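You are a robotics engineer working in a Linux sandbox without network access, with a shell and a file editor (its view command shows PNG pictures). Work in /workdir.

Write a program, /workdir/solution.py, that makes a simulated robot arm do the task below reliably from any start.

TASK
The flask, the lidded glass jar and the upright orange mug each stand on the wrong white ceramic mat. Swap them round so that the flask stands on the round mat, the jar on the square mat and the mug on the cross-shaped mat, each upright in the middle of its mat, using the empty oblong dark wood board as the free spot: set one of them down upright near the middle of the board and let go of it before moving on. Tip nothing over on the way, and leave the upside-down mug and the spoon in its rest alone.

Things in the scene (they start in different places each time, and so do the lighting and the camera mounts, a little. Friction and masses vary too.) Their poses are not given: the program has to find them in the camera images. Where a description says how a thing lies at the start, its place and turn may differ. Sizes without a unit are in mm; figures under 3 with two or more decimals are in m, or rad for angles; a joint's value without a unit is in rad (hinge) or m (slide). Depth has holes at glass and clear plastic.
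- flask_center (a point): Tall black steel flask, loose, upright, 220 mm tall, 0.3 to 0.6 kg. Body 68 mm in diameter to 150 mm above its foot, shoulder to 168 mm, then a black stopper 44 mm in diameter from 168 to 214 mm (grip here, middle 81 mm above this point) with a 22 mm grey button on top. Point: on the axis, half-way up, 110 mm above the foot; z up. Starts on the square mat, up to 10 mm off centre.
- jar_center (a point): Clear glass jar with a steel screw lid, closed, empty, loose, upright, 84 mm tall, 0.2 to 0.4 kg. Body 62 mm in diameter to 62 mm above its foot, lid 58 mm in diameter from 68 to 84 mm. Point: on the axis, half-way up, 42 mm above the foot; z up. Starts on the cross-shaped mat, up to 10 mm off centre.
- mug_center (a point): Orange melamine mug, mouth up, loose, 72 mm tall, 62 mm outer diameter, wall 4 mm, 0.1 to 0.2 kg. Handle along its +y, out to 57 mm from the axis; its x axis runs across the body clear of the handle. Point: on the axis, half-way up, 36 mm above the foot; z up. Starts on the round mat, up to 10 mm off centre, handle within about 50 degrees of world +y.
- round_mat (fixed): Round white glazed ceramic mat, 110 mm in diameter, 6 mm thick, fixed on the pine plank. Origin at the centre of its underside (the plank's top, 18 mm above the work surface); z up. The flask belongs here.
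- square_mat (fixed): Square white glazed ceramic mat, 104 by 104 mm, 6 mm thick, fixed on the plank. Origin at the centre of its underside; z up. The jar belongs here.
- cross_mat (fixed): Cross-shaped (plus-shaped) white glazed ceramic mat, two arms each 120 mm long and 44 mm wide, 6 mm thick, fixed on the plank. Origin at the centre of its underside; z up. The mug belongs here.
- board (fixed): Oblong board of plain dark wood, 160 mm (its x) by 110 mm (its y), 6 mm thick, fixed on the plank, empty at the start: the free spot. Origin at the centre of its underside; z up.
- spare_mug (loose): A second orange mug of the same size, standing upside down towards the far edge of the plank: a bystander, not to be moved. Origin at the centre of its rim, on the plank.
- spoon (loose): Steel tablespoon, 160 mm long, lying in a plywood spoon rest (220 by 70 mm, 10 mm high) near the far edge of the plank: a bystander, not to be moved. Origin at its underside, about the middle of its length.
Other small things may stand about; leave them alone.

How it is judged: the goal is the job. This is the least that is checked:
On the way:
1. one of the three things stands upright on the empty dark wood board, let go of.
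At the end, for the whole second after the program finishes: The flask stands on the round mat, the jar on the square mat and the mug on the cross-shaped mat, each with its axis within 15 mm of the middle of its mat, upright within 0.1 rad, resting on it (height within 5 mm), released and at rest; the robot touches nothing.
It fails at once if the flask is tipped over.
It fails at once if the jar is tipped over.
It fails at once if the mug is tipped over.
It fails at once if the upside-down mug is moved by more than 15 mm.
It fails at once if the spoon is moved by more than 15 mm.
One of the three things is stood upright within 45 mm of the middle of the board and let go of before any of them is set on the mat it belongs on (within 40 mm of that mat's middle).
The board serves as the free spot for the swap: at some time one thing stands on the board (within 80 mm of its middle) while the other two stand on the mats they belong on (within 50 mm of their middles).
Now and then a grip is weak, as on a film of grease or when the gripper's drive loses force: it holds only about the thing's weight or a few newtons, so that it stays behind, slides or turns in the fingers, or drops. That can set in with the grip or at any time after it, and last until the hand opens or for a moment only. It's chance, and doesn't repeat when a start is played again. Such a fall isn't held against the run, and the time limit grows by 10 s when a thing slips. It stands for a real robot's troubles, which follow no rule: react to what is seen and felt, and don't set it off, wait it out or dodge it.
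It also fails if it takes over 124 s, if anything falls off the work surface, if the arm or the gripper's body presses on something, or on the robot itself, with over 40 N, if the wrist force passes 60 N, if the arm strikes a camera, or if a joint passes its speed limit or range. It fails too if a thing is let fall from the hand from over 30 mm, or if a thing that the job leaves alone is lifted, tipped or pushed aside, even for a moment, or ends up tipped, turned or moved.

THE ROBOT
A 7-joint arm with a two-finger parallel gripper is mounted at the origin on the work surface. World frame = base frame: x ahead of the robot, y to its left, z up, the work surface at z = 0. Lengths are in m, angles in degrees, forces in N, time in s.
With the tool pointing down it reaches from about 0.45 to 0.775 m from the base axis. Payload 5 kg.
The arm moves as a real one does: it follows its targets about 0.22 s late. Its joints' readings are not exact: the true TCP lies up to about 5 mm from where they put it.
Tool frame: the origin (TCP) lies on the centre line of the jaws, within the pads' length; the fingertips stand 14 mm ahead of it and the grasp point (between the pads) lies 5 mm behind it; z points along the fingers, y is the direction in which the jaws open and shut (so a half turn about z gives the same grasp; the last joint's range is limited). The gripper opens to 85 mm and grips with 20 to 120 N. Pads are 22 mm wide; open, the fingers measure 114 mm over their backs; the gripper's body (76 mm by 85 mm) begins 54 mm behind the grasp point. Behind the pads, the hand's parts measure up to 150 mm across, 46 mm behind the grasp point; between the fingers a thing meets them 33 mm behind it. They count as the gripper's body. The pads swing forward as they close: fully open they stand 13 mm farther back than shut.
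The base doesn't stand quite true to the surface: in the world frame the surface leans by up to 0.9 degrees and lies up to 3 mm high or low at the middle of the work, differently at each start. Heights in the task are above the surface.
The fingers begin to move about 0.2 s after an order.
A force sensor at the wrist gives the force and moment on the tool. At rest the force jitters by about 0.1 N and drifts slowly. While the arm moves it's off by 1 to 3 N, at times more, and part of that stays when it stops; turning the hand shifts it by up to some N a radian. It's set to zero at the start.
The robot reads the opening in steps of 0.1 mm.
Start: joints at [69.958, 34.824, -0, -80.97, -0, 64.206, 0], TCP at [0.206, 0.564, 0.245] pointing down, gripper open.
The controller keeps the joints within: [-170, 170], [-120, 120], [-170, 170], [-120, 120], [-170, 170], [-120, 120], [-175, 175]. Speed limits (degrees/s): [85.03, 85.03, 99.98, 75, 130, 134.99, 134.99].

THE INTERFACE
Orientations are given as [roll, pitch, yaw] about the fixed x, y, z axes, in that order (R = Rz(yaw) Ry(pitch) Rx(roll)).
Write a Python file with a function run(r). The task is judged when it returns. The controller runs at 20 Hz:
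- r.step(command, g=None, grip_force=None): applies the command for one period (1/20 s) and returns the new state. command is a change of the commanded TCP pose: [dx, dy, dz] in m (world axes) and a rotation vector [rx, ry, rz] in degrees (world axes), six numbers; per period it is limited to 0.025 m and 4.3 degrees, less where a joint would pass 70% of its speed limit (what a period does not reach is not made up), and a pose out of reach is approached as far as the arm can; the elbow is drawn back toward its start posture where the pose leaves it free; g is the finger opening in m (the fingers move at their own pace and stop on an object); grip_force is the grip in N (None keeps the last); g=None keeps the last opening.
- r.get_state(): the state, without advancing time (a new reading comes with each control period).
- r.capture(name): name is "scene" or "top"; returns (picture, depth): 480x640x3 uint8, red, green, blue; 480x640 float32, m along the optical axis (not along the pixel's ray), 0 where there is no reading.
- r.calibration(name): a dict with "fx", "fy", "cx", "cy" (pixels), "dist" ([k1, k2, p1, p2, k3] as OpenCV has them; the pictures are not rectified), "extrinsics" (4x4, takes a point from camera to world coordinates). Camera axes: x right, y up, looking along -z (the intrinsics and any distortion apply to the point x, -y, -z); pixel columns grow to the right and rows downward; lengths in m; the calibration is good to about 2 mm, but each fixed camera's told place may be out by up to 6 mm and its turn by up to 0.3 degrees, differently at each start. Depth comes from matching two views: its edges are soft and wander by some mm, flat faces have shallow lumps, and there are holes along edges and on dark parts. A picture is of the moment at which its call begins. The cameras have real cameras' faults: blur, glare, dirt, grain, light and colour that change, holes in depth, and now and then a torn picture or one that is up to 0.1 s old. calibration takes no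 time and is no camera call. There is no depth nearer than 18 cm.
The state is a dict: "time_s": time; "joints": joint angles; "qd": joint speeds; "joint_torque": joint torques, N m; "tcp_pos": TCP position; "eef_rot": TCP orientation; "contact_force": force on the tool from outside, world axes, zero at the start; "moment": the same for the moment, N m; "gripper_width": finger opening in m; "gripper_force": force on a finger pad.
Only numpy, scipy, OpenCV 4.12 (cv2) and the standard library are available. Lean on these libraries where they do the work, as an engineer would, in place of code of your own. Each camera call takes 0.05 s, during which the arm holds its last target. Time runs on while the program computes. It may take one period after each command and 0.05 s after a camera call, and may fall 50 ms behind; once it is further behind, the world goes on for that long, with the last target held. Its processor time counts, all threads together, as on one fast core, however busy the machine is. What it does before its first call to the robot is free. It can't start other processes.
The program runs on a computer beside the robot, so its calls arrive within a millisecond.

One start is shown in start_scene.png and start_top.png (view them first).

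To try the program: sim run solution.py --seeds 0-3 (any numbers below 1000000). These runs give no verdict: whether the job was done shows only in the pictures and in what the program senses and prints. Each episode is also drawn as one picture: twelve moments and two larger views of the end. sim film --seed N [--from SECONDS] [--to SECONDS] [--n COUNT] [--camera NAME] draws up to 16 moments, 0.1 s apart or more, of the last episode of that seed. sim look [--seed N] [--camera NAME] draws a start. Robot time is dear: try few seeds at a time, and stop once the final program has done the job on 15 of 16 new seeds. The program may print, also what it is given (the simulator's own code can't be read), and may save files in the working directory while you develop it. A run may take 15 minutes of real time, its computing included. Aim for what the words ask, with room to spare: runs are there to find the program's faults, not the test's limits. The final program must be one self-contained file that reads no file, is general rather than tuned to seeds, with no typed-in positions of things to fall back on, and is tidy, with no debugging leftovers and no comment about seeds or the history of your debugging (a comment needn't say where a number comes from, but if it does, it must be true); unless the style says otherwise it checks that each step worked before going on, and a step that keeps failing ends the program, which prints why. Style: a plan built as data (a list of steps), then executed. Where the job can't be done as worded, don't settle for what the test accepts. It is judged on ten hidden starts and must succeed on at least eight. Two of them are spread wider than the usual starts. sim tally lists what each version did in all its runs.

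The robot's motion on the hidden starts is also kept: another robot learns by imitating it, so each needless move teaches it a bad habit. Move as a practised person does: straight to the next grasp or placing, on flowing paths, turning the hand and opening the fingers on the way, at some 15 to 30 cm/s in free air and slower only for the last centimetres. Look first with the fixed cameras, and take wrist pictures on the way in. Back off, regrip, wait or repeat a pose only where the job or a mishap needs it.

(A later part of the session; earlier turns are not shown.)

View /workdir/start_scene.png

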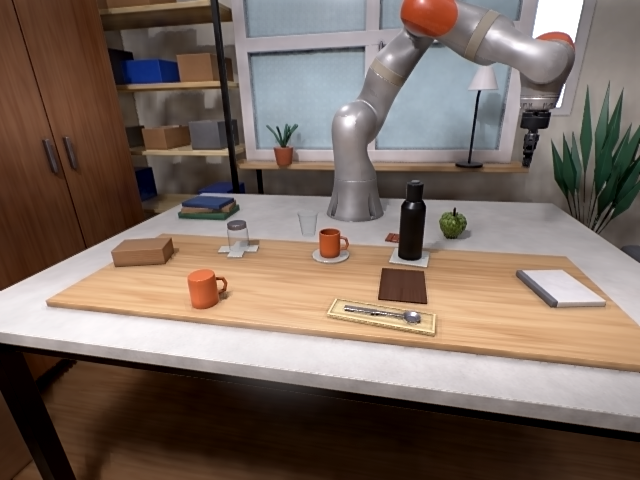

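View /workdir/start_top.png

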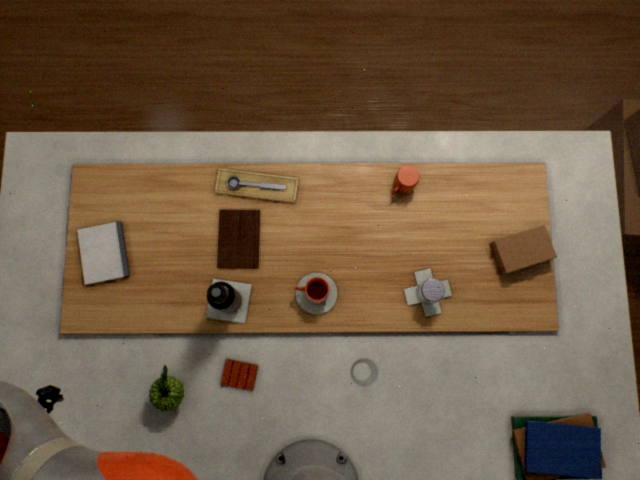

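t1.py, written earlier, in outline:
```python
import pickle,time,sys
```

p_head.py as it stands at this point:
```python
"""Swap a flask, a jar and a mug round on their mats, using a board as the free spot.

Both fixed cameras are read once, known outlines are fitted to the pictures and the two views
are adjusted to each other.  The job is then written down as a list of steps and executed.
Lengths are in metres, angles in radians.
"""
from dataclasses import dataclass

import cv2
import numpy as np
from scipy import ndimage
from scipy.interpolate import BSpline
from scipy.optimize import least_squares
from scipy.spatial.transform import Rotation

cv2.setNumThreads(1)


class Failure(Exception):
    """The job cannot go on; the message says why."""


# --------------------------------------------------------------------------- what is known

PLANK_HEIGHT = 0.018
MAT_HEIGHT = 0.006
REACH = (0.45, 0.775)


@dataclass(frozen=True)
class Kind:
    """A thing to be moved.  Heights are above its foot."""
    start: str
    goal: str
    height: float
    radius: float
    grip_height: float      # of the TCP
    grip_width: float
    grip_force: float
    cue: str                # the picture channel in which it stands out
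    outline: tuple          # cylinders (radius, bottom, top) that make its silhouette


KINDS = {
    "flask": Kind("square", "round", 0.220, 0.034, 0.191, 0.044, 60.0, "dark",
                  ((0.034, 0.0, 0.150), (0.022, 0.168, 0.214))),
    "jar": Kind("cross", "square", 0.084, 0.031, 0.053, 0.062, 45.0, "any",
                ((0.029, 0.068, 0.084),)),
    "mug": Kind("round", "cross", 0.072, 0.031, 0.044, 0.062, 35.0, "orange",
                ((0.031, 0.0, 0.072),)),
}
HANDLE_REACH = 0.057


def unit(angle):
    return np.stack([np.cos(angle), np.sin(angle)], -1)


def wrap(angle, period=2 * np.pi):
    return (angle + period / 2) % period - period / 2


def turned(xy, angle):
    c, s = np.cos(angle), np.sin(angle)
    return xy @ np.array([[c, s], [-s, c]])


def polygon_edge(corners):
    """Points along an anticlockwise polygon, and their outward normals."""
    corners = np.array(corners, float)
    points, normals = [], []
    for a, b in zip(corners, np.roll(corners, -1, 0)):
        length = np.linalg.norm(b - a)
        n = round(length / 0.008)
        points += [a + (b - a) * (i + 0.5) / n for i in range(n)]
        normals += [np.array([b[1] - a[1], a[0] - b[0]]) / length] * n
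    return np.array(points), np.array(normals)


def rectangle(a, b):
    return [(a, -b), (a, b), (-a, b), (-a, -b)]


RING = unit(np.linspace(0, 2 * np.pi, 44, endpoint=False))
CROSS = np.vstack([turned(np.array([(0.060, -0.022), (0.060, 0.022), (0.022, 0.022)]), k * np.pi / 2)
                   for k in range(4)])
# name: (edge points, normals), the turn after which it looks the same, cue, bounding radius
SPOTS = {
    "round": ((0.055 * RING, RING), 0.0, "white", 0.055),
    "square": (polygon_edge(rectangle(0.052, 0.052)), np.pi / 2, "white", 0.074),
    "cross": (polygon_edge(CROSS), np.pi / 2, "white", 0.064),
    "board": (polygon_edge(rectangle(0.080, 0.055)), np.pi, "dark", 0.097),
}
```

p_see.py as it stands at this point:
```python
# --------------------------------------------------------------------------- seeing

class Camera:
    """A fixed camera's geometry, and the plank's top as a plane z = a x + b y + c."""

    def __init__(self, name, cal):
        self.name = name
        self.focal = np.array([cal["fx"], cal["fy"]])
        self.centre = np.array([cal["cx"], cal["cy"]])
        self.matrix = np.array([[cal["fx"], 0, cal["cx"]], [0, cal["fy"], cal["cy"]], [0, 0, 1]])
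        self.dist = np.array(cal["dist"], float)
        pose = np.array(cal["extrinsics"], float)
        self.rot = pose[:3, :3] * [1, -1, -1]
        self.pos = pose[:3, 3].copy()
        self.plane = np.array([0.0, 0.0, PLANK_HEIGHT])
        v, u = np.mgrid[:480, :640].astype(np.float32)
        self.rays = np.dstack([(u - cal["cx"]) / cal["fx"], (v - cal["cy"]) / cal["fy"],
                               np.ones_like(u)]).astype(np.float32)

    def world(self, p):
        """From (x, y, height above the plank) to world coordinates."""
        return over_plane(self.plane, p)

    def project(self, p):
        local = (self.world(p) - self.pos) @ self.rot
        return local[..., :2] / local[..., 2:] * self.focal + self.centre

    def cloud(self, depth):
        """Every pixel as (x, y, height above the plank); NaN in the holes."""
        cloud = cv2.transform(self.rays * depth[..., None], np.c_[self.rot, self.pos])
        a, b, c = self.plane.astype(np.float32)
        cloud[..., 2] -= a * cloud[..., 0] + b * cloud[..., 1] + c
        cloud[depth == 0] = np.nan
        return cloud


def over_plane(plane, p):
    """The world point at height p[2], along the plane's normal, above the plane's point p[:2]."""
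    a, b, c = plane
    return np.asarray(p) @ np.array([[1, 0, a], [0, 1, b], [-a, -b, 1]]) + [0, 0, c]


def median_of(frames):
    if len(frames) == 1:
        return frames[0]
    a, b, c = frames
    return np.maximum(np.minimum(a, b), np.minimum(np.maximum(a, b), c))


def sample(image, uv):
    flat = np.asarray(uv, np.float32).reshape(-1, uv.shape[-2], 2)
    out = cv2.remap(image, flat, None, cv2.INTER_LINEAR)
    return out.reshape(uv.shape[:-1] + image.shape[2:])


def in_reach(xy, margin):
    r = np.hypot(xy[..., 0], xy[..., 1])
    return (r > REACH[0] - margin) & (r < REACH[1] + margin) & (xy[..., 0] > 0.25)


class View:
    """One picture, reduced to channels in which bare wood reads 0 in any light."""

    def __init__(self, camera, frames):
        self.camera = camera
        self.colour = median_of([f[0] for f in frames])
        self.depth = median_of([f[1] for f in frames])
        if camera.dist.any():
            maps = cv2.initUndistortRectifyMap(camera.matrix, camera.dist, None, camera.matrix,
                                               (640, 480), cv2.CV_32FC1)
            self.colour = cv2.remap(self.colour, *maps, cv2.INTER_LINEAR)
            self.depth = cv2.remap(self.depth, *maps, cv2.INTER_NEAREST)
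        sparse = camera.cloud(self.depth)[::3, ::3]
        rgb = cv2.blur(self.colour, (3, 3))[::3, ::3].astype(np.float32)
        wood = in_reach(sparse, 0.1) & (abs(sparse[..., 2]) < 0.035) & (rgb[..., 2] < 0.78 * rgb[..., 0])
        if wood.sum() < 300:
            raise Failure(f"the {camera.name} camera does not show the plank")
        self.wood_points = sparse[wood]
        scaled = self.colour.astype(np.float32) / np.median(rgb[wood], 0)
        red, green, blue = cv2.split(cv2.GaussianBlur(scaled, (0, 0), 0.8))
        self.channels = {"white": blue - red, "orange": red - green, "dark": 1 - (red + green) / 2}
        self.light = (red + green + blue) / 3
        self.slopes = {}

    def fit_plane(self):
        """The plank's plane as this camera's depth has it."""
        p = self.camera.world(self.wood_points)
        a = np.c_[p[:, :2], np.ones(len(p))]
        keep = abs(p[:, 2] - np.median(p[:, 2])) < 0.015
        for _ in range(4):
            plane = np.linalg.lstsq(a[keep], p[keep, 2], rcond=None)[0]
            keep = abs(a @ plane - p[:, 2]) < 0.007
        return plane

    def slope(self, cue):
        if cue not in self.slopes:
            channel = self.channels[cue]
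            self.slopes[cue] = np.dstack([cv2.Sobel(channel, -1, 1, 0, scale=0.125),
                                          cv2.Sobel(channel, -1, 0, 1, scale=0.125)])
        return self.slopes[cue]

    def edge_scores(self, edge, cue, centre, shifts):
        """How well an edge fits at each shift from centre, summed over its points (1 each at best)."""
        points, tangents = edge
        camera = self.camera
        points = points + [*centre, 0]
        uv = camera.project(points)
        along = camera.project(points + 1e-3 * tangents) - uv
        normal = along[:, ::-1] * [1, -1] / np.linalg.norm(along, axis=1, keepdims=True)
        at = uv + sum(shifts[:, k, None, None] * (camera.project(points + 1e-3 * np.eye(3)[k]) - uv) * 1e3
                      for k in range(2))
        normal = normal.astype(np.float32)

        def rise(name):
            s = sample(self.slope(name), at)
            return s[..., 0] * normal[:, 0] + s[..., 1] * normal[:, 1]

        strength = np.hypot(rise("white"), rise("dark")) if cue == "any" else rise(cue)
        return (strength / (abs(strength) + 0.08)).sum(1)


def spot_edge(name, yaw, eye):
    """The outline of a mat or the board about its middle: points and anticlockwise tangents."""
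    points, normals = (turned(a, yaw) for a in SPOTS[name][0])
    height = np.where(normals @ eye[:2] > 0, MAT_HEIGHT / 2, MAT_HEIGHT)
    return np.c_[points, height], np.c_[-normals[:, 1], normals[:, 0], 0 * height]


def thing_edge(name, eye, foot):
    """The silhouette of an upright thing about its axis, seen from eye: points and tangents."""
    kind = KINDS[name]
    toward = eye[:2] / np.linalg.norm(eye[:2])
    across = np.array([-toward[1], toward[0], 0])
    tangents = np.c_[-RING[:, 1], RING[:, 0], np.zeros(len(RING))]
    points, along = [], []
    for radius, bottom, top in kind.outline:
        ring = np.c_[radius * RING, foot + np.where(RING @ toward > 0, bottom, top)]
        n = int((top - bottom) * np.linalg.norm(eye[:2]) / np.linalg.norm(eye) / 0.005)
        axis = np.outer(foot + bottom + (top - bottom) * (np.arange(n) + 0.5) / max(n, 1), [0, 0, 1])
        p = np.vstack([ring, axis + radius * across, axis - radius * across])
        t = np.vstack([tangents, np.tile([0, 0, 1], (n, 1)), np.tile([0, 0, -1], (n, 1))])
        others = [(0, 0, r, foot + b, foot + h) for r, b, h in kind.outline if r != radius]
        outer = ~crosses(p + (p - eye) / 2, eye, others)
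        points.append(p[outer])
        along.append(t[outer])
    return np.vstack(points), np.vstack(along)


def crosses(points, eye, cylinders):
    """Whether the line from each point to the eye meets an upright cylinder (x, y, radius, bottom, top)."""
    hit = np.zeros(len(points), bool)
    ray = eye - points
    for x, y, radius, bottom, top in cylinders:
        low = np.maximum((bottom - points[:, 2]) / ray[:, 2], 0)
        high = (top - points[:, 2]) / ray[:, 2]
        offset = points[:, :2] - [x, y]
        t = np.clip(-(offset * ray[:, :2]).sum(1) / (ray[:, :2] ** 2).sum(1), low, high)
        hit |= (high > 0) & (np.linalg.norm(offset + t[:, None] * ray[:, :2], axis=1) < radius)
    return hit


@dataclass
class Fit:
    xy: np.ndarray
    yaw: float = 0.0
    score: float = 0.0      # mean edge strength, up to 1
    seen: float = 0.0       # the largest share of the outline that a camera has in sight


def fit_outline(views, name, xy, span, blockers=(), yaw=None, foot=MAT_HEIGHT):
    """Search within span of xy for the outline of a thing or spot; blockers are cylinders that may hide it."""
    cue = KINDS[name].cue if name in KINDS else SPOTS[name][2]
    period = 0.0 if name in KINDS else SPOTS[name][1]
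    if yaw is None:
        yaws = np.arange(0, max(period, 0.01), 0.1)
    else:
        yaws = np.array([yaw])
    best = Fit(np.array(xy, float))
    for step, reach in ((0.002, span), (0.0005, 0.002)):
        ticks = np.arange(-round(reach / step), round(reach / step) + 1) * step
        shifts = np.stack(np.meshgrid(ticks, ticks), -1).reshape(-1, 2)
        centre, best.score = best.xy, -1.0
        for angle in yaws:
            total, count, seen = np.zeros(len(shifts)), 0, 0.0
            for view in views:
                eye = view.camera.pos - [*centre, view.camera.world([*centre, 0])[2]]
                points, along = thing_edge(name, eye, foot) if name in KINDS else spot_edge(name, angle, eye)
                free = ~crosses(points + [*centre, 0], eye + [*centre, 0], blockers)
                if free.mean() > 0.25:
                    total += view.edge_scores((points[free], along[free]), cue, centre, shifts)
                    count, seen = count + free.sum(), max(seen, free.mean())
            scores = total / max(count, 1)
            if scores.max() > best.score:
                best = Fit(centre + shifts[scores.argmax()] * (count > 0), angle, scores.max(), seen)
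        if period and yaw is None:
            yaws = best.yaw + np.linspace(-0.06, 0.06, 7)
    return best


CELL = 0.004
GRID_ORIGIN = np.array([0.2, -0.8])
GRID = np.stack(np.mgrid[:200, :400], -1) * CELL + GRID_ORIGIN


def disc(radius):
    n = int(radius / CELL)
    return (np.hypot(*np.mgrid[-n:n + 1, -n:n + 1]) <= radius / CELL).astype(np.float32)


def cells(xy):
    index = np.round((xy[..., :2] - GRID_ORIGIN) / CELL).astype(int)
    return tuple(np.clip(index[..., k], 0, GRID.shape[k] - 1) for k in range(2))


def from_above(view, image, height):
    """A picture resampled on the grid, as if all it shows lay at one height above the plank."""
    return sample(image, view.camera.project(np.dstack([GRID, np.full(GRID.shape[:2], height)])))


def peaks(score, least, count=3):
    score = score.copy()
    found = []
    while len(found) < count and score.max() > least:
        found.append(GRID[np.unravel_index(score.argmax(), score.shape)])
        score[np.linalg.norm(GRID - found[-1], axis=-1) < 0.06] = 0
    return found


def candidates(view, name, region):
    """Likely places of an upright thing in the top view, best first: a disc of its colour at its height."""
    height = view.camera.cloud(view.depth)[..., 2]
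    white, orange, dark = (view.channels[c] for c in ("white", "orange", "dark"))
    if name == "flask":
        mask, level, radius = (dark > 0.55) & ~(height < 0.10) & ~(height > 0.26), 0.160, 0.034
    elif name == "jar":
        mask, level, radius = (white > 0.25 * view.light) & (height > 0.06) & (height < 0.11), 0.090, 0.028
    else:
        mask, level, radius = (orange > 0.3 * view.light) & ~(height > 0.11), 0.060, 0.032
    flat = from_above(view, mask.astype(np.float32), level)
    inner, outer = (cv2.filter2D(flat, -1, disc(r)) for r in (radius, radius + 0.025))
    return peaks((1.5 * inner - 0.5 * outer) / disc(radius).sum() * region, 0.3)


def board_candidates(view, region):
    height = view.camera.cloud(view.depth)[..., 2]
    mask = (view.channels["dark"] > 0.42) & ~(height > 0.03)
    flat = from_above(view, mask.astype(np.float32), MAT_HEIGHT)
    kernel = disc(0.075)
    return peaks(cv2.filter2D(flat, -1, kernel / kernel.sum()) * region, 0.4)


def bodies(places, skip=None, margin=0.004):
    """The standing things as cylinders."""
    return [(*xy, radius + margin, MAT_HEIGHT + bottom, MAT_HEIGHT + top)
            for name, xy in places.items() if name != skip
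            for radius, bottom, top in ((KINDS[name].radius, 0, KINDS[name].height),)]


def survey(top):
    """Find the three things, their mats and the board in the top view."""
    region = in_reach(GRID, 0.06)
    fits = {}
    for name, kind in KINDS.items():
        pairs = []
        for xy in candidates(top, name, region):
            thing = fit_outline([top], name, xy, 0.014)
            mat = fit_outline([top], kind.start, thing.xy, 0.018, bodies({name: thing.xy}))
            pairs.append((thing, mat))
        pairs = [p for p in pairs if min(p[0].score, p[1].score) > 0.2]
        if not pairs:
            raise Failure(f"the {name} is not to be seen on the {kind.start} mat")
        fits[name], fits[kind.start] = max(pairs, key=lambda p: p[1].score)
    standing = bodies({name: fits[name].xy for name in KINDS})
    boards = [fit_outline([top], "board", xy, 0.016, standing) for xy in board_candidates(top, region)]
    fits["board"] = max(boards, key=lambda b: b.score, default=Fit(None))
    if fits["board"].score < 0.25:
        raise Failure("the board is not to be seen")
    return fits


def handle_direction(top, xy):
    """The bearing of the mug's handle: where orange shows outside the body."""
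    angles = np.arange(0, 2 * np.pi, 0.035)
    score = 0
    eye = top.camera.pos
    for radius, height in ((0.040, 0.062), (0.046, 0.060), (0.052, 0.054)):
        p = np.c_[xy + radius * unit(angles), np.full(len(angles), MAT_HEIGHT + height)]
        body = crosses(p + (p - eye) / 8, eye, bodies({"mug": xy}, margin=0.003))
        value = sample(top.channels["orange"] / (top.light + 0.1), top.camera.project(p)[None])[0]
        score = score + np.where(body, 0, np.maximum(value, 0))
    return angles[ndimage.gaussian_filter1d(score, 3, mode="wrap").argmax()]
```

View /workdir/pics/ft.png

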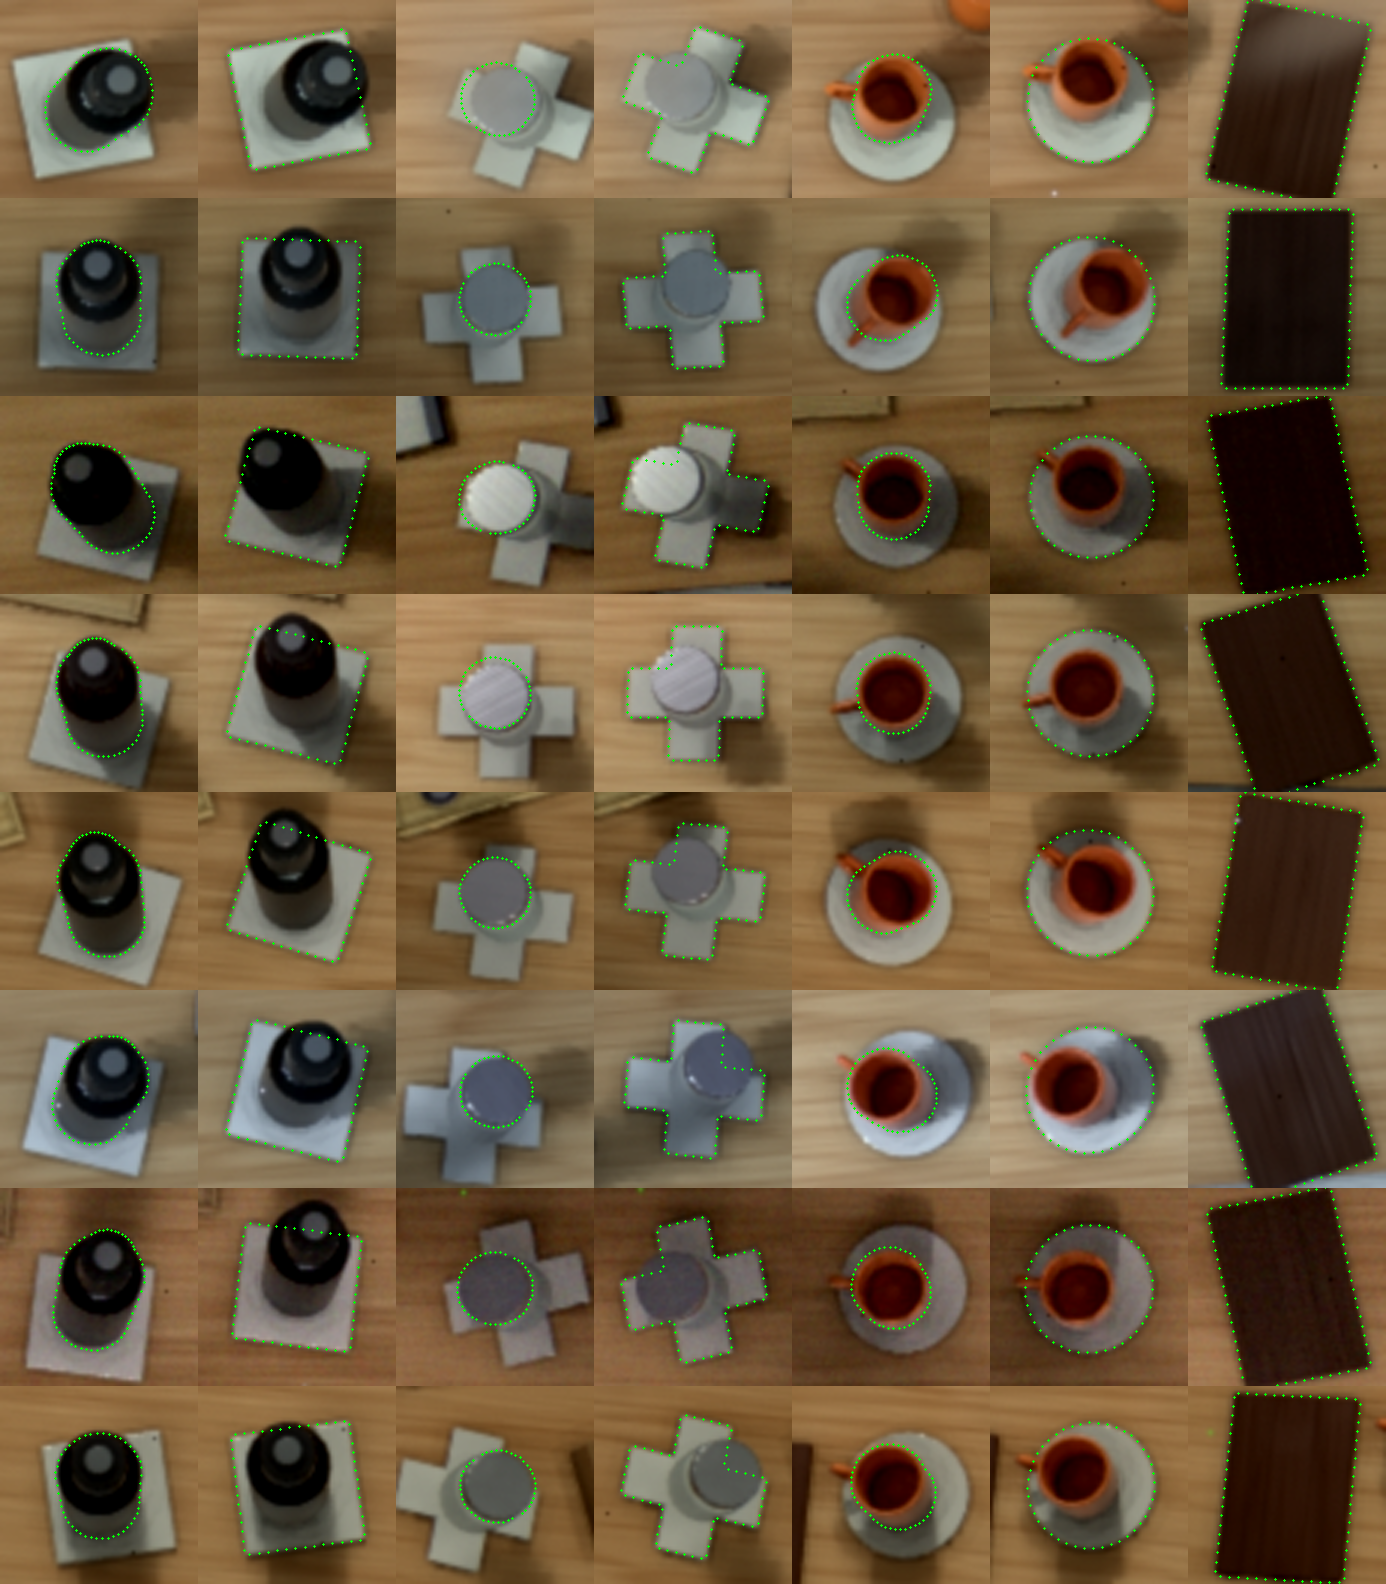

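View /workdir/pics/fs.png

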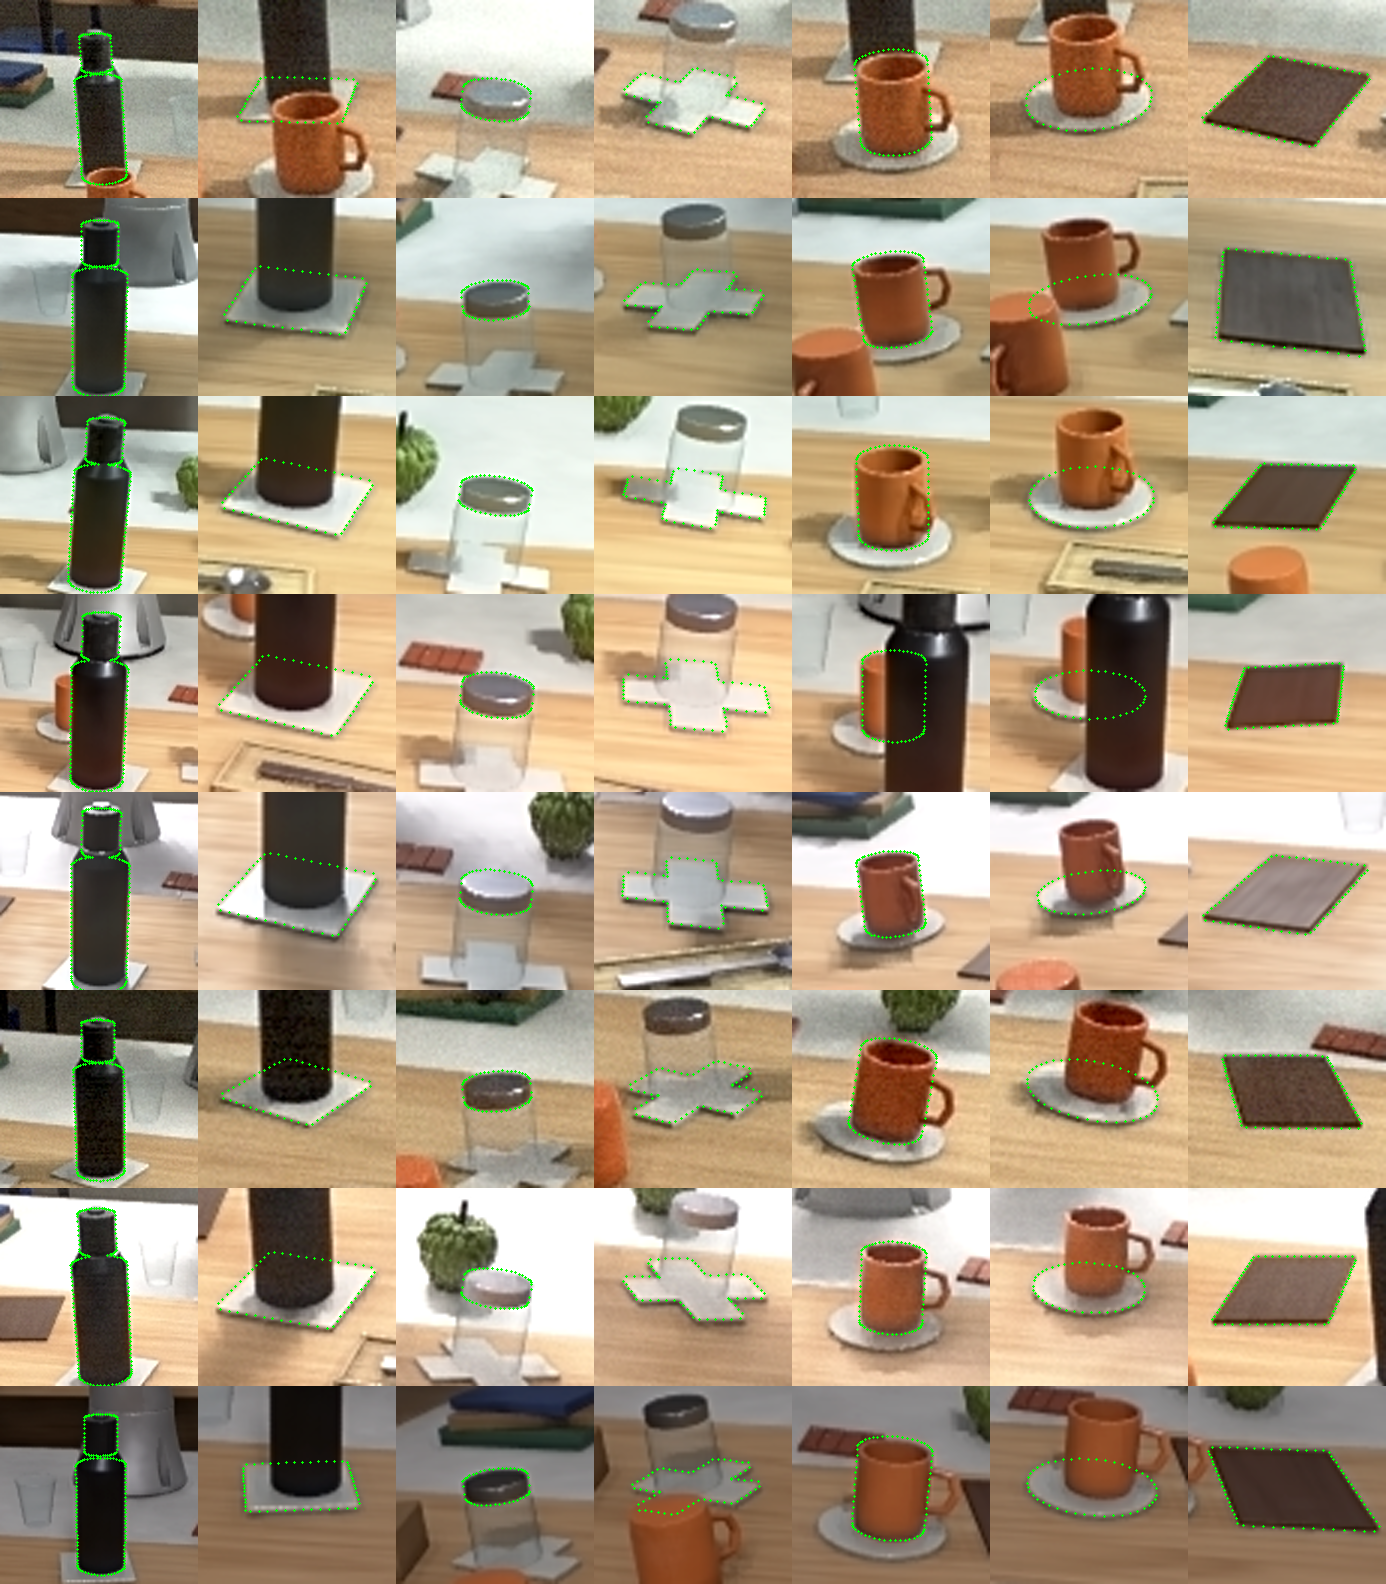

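```bash
cd /workdir; python3 - <<'E'
h=open('p_head.py').read()
h=h.replace("0.191, 0.044, 60.0","0.196, 0.044, 30.0").replace("0.053, 0.062, 45.0","0.053, 0.062, 25.0").replace("0.044, 0.062, 35.0","0.047, 0.062, 22.0")
h=h.replace("HANDLE_REACH = 0.057\n","""FLASK_SHOULDER = (0.029, 0.140, 0.176)      # a cylinder that covers the joint of body and stopper
FLASK_BUTTON = (0.011, 0.217)               # radius, height
HANDLE = ((0.040, 0.060), (0.048, 0.056), (0.053, 0.046), (0.053, 0.036), (0.053, 0.026),
          (0.046, 0.018))                   # (distance from the mug's axis, height) along the handle
""")
open('p_head.py','w').write(h)
s=open('p_see.py').read()
s=s.replace("""        sparse = camera.cloud(self.depth)[::3, ::3]
""","""        self.cloud = camera.cloud(self.depth)
        sparse = self.cloud[::3, ::3]
""")
s=s.replace("self.wood_points = sparse[wood]","self.wood_points = camera.world(sparse[wood])")
s=s.replace("p = self.camera.world(self.wood_points)","p = self.wood_points")
s=s.replace('''    def slope(self, cue):''','''    def refresh(self):
        """Bring the cloud up to date after the camera's geometry was changed."""
        self.cloud = self.camera.cloud(self.depth)

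    def hides(self, points, centre):
        """Whether depth shows something in front of each point, other than what stands at centre."""
        camera = self.camera
        uv = camera.project(points)[:, None] + [(0, 0), (4, 0), (-4, 0), (0, 4), (0, -4)]
        u, v = np.moveaxis(np.clip(np.round(uv), 0, (639, 479)).astype(int), -1, 0)
        there = self.cloud[v, u]
        nearer = self.depth[v, u] < ((camera.world(points) - camera.pos) @ camera.rot)[:, 2:] - 0.04
        foreign = (np.linalg.norm(there[..., :2] - centre, axis=-1) > 0.08) | (there[..., 2] > 0.26)
        return (nearer & foreign).any(1)

    def slope(self, cue):''')
s=s.replace("MAT_HEIGHT / 2, MAT_HEIGHT)","0.0 if name == \"board\" else MAT_HEIGHT / 2, MAT_HEIGHT)")
s=s.replace("""        others = [(0, 0, r, foot + b, foot + h) for r, b, h in kind.outline if r != radius]
""","""        parts = kind.outline + (FLASK_SHOULDER,) * (name == "flask")
        others = [(0, 0, r, foot + b, foot + h) for r, b, h in parts if r != radius]
""")
s=s.replace("""                free = ~crosses(points + [*centre, 0], eye + [*centre, 0], blockers)
""","""                placed = points + [*centre, 0]
                free = ~crosses(placed, eye + [*centre, 0], blockers) & ~view.hides(placed, centre)
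""")
s=s.replace("view.camera.cloud(view.depth)[..., 2]","view.cloud[..., 2]")
s=s.replace("""    return [(*xy, radius + margin, MAT_HEIGHT + bottom, MAT_HEIGHT + top)
            for name, xy in places.items() if name != skip
            for radius, bottom, top in ((KINDS[name].radius, 0, KINDS[name].height),)]""","""    return [(*xy, KINDS[name].radius + margin, MAT_HEIGHT, MAT_HEIGHT + KINDS[name].height)
            for name, xy in places.items() if name != skip]""")
s=s[:s.index('def handle_direction')]+'''def handle_bearing(views, xy, expected=None):
    """The bearing at which the mug's handle shows as a narrow red streak outside the body."""
    angles = np.linspace(0, 2 * np.pi, 120, endpoint=False)
    score = np.zeros(len(angles))
    for view in views:
        eye = view.camera.pos
        redness = (view.channels["orange"] - 0.5 * view.channels["white"]) / (view.light + 0.1)
        for radius, height in HANDLE:
            p = np.c_[xy + radius * unit(angles), np.full(len(angles), MAT_HEIGHT + height)]
            outside = ~crosses(p + (p - eye) / 8, eye, bodies({"mug": xy}, margin=0.002))
            across = np.cross(np.c_[unit(angles), 0 * angles] if height > 0.05 else [0, 0, 1], eye - p)
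            across *= 0.011 / np.linalg.norm(across, axis=1, keepdims=True)
            mid, left, right = sample(redness, view.camera.project(np.stack([p, p + across, p - across])))
            score += np.clip(mid - np.maximum(left, right), 0, 0.5) * (outside & ~view.hides(p, xy))
    if expected is not None:
        score *= abs(wrap(angles - expected)) < 1.4
    return angles[ndimage.gaussian_filter1d(score, 2, mode="wrap").argmax()]


def adjust_cameras(top, scene, fits):
    """Correct both cameras' poses and the plank's plane, as little as makes the two views agree.

    Each camera is told a little wrongly, so the joint estimate is better than either.
    The fits, made in the top view, are moved into the corrected frame.
    """
    standing = {name: fits[name].xy for name in KINDS}
    middles = np.array([MAT_HEIGHT + (np.mean(KINDS[n].outline[0][1:]) if n in KINDS else 0) for n in fits])
    start = np.array([fit.xy for fit in fits.values()])

    def scene_fits(names, shift, span):
        return [fit_outline([scene], n, fits[n].xy + shift, span, bodies(standing, n), fits[n].yaw)
                for n in names]

    rough = [f.xy - fits[n].xy for n, f in zip(SPOTS, scene_fits(SPOTS, 0, 0.026)) if f.score > 0.3]
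    second = scene_fits(fits, np.median(rough, 0) if rough else 0, 0.010)
    trust = np.array([f.seen * (f.score > 0.3) for f in second])[:, None]
    views = (top, scene)
    pixels = [view.camera.project(np.c_[xy, middles])
              for view, xy in zip(views, (start, [f.xy for f in second]))]
    pixel_weights = (1 / 0.4, trust / [0.5, 0.7])
    middle = start.mean(0)
    probes = np.c_[middle + [(0, 0), (0.1, 0), (0, 0.1)], np.zeros(3)]
    local_probes = [(v.camera.world(probes) - v.camera.pos) @ v.camera.rot for v in views]
    depth_errors = ((0.008, 0.003, 0.001), (0.003, 0.003, 0.001))       # height, slope in x, slope in y

    def poses(x):
        return [(v.camera.pos + d[:3], cv2.Rodrigues(d[3:])[0] @ v.camera.rot)
                for v, d in zip(views, x[:12].reshape(2, 6))]

    def residuals(x):
        plane = x[12:15]
        marks = over_plane(plane, np.c_[x[15:].reshape(-1, 2), middles])
        out = [x[:12] / np.tile(np.repeat([0.003, 0.0022], 3), 2), plane[:2] / 0.01,
               [(plane @ [*middle, 1] - PLANK_HEIGHT) / 0.002]]
        for k, (pos, rot) in enumerate(poses(x)):
            camera = views[k].camera
            local = (marks - pos) @ rot
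            miss = (local[:, :2] / local[:, 2:] * camera.focal + camera.centre - pixels[k]) * pixel_weights[k]
            out.append((miss / (1 + (miss / 2) ** 2) ** 0.25).ravel())
            p = local_probes[k] @ rot.T + pos
            off = p[:, 2] - p[:, :2] @ plane[:2] - plane[2]
            out.append(np.r_[off[0], (off[1:] - off[0]) / 0.1] / depth_errors[k])
        return np.concatenate(out)

    x = least_squares(residuals, np.r_[np.zeros(14), PLANK_HEIGHT, start.ravel()], x_scale=0.003,
                      method="lm", ftol=1e-4, max_nfev=400).x
    for view, (pos, rot), local in zip(views, poses(x), local_probes):
        camera = view.camera
        camera.pos, camera.rot, camera.plane = pos, rot, x[12:15]
        on_plank = (camera.world(probes[0]) - pos) @ rot
        normal = np.array([-x[12], -x[13], 1]) @ rot
        camera.depth_scale = float(on_plank @ normal / (local[0] @ normal))
        view.refresh()
    for fit, xy in zip(fits.values(), x[15:].reshape(-1, 2)):
        fit.xy = xy


def find_lean(top, xy):
    """How far the flask's button is from standing straight over xy."""
    radius, height = FLASK_BUTTON
    ring = RING[::2]
    edge = np.c_[radius * ring, np.full(len(ring), height + MAT_HEIGHT / 2)], np.c_[ring[:, 1], -ring[:, 0], np.zeros(len(ring))]
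    shifts = shift_grid(0.024, 0.001)
    scores = top.edge_scores(edge, "dark", xy, shifts) / len(ring)
    return shifts[scores.argmax()] * (scores.max() > 0.2)


def clutter_maps(top, fits):
    """Heights of whatever else stands about, and where a falling thing would not meet bare plank."""
    height = top.cloud[..., 2]
    raised = cv2.erode(((height > 0.018) & (height < 0.26)).astype(np.uint8), np.ones((2, 2), np.uint8)) > 0
    heights = np.zeros(GRID.shape[:2], np.float32)
    np.maximum.at(heights, cells(top.cloud[raised]), height[raised] + 0.005)
    glass = cv2.erode((top.depth == 0).astype(np.float32), np.ones((7, 7), np.uint8))
    heights = cv2.dilate(np.maximum(heights, 0.12 * (from_above(top, glass, 0.05) > 0.5)).astype(np.float32),
                         np.ones((3, 3), np.uint8))
    bare = abs(from_above(top, top.channels["white"] / (top.light + 0.1), MAT_HEIGHT)) < 0.3
    for name, fit in fits.items():
        near = np.linalg.norm(GRID - fit.xy, axis=-1)
        if name in KINDS:
            heights[near < 0.085] = 0
        bare |= near < (0.085 if name in KINDS else SPOTS[name][3] + 0.008)
    heights[~in_reach(GRID, 0.14)] = 0
    unsafe = cv2.morphologyEx((~bare).astype(np.uint8), cv2.MORPH_OPEN, np.ones((2, 2), np.uint8)) > 0
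    return heights, unsafe | (heights > 0)


'''
s=s.replace("""        ticks = np.arange(-round(reach / step), round(reach / step) + 1) * step
        shifts = np.stack(np.meshgrid(ticks, ticks), -1).reshape(-1, 2)
""","""        shifts = shift_grid(reach, step)
""").replace('''def fit_outline(''','''def shift_grid(span, step):
    ticks = np.arange(-round(span / step), round(span / step) + 1) * step
    return np.stack(np.meshgrid(ticks, ticks), -1).reshape(-1, 2)


def fit_outline(''')
s=s.replace("""        v, u = np.mgrid[:480""","""        self.depth_scale = 1.0
        v, u = np.mgrid[:480""").replace("np.c_[self.rot, self.pos])","np.c_[self.rot * self.depth_scale, self.pos])")
open('p_see.py','w').write(s)
E
cat > t2.py <<'E'
from t1 import *
import glob
R=[];S=[];M=[]
for fn in sorted(glob.glob('data/s*.pkl')):
    d=pickle.load(open(fn,'rb'))
    t=time.process_time()
    V={n:View(Camera(n,d[n+'_cal']),d[n][:3]) for n in ('top','scene')}
    for v in V.values(): v.camera.plane=v.fit_plane(); v.refresh()
    fits=survey(V['top']);t1=time.process_time()
    old={n:f.xy for n,f in fits.items()}
    adjust_cameras(V['top'],V['scene'],fits);t2=time.process_time()
    H,U=clutter_maps(V['top'],fits)
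    print(fn,round(t1-t,3),round(t2-t1,3),round(time.process_time()-t2,3),'handle',[round(np.degrees(handle_bearing(vs,fits['mug'].xy))) for vs in ([V['top']],list(V.values()))],V['top'].camera.plane@[600,0,1000],V['top'].camera.plane[:2]*1e3,'shift',np.mean([fits[n].xy-old[n] for n in fits],0)*1e3,[round(v.camera.depth_scale,4) for v in V.values()],'lean',find_lean(V['top'],fits['flask'].xy)*1e3)
    o=''
    for n,f in fits.items():
        g=fit_outline([V['scene']],n,f.xy,.012,bodies({k:fits[k].xy for k in KINDS},n),f.yaw)
        o+=' %s %s %.2f/%.1f'%(n[:3],(g.xy-f.xy)*1e3,g.score,g.seen)
    print('   ',o)
    im=from_above(V['top'],V['top'].colour,.006)[...,::-1].copy()
    im[U]=im[U]//2+np.uint8([100,0,0]);im[H>0]=0;im[...,2][H>0]=np.clip(H[H>0]*1500+80,0,255)
    M.append(cv2.resize(im[::-1,::-1],None,fx=1.7,fy=1.7))
cv2.imwrite('pics/m.png',np.vstack([np.hstack(M[i:i+2]) for i in range(0,8,2)]))
E
OMP_NUM_THREADS=1 python3 t2.py
```

View /workdir/pics/m.png

```text
data/s0.pkl 0.326 0.061 0.031 handle [84, 81] 21.036370745068822 [-1.8  9.7] shift [-5.  -1.1] [1.0023, 1.0035] lean [ 1. -1.]
     fla [14.  5.] 0.48/0.8 squ [2.  0.5] 0.49/0.5 jar [-3.5 -5.5] 0.56/1.0 cro [-2.5  2. ] 0.58/0.7 mug [-4.5 -2. ] 0.41/1.0 rou [-0.5  1. ] 0.53/0.8 boa [2.5 1. ] 0.70/1.0
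data/s1.pkl 0.319 0.084 0.035 handle [135, 135] 17.346392023189303 [-9.7  2.8] shift [ 5.9 -8.7] [1.0065, 1.0055] lean [3. 1.]
     fla [6.5 0. ] 0.50/1.0 squ [-1.5  0.5] 0.56/0.8 jar [0. 0.] 0.68/1.0 cro [-3.  0.] 0.55/0.6 mug [1.5 0.5] 0.46/0.8 rou [-2.5 -1.5] 0.59/0.5 boa [2. 0.] 0.68/1.0
data/s2.pkl 0.248 0.054 0.028 handle [51, 51] 16.669956912382272 [ 3.3 11.8] shift [-7.3  2.7] [1.0023, 1.0005] lean [2. 3.]
     fla [9.5 0.5] 0.53/1.0 squ [-1.5 -0.5] 0.64/0.8 jar [-1. -5.] 0.74/1.0 cro [-2.  0.] 0.58/0.6 mug [-1.   0.5] 0.41/1.0 rou [-1.   0.5] 0.59/0.8 boa [2.5 1. ] 0.70/1.0
data/s3.pkl 0.249 0.053 0.027 handle [108, 108] 17.41629422436931 [13.4  2.5] shift [-1.1  3.4] [1.0002, 0.9989] lean [4. 1.]
     fla [4.5 1. ] 0.67/1.0 squ [-2.   0.5] 0.58/0.7 jar [-3.5 -1. ] 0.65/1.0 cro [-1.5  0. ] 0.58/0.6 mug [-1.   2.5] 0.50/0.4 rou [-0.5  2. ] 0.58/0.4 boa [4.5 1.5] 0.69/1.0
data/s4.pkl 0.276 0.049 0.025 handle [63, 63] 18.672281383087345 [-9.6 -1.6] shift [1.5 1.1] [1.0017, 0.9976] lean [1. 0.]
     fla [14.  2.] 0.61/1.0 squ [-4.  -0.5] 0.58/0.8 jar [-3.   0.5] 0.47/1.0 cro [-5.5  0.5] 0.59/0.6 mug [-0.5 -1. ] 0.51/1.0 rou [-3.  -2.5] 0.52/0.8 boa [ 1.  -0.5] 0.65/1.0
data/s5.pkl 0.259 0.046 0.025 handle [54, 51] 18.13262811453153 [ 0.1 12.2] shift [ 2.4 -2.3] [1.0032, 1.0013] lean [1. 0.]
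     fla [9.5 2. ] 0.53/1.0 squ [-1.  1.] 0.59/0.7 jar [2.  0.5] 0.71/1.0 cro [-1.5 -1. ] 0.50/0.7 mug [-2.   0.5] 0.47/1.0 rou [-5.   0.5] 0.59/0.8 boa [2.  0.5] 0.73/1.0
data/s6.pkl 0.224 0.041 0.023 handle [84, 81] 18.124360019327554 [-9.3 -0.2] shift [0.9 2. ] [1.0054, 0.995] lean [2. 0.]
     fla [1.5 0. ] 0.77/1.0 squ [-1.5 -0.5] 0.59/0.7 jar [-1.  0.] 0.63/1.0 cro [-3.5  2.5] 0.51/0.7 mug [-2.  -0.5] 0.45/1.0 rou [-3.5  0.5] 0.50/0.8 boa [4.  1.5] 0.70/1.0
data/s7.pkl 0.216 0.042 0.023 handle [78, 78] 19.0443754583262 [ 6.5 12. ] shift [-1.2  3.2] [1.0029, 1.0013] lean [4. 0.]
     fla [3.5 0.5] 0.67/1.0 squ [0. 0.] 0.64/0.8 jar [-2.5 -1.5] 0.75/1.0 cro [-3.5 -3. ] 0.54/0.5 mug [-2.5  0.5] 0.48/1.0 rou [-1.  -0.5] 0.62/0.8 boa [ 3.5 -0.5] 0.71/1.0
```

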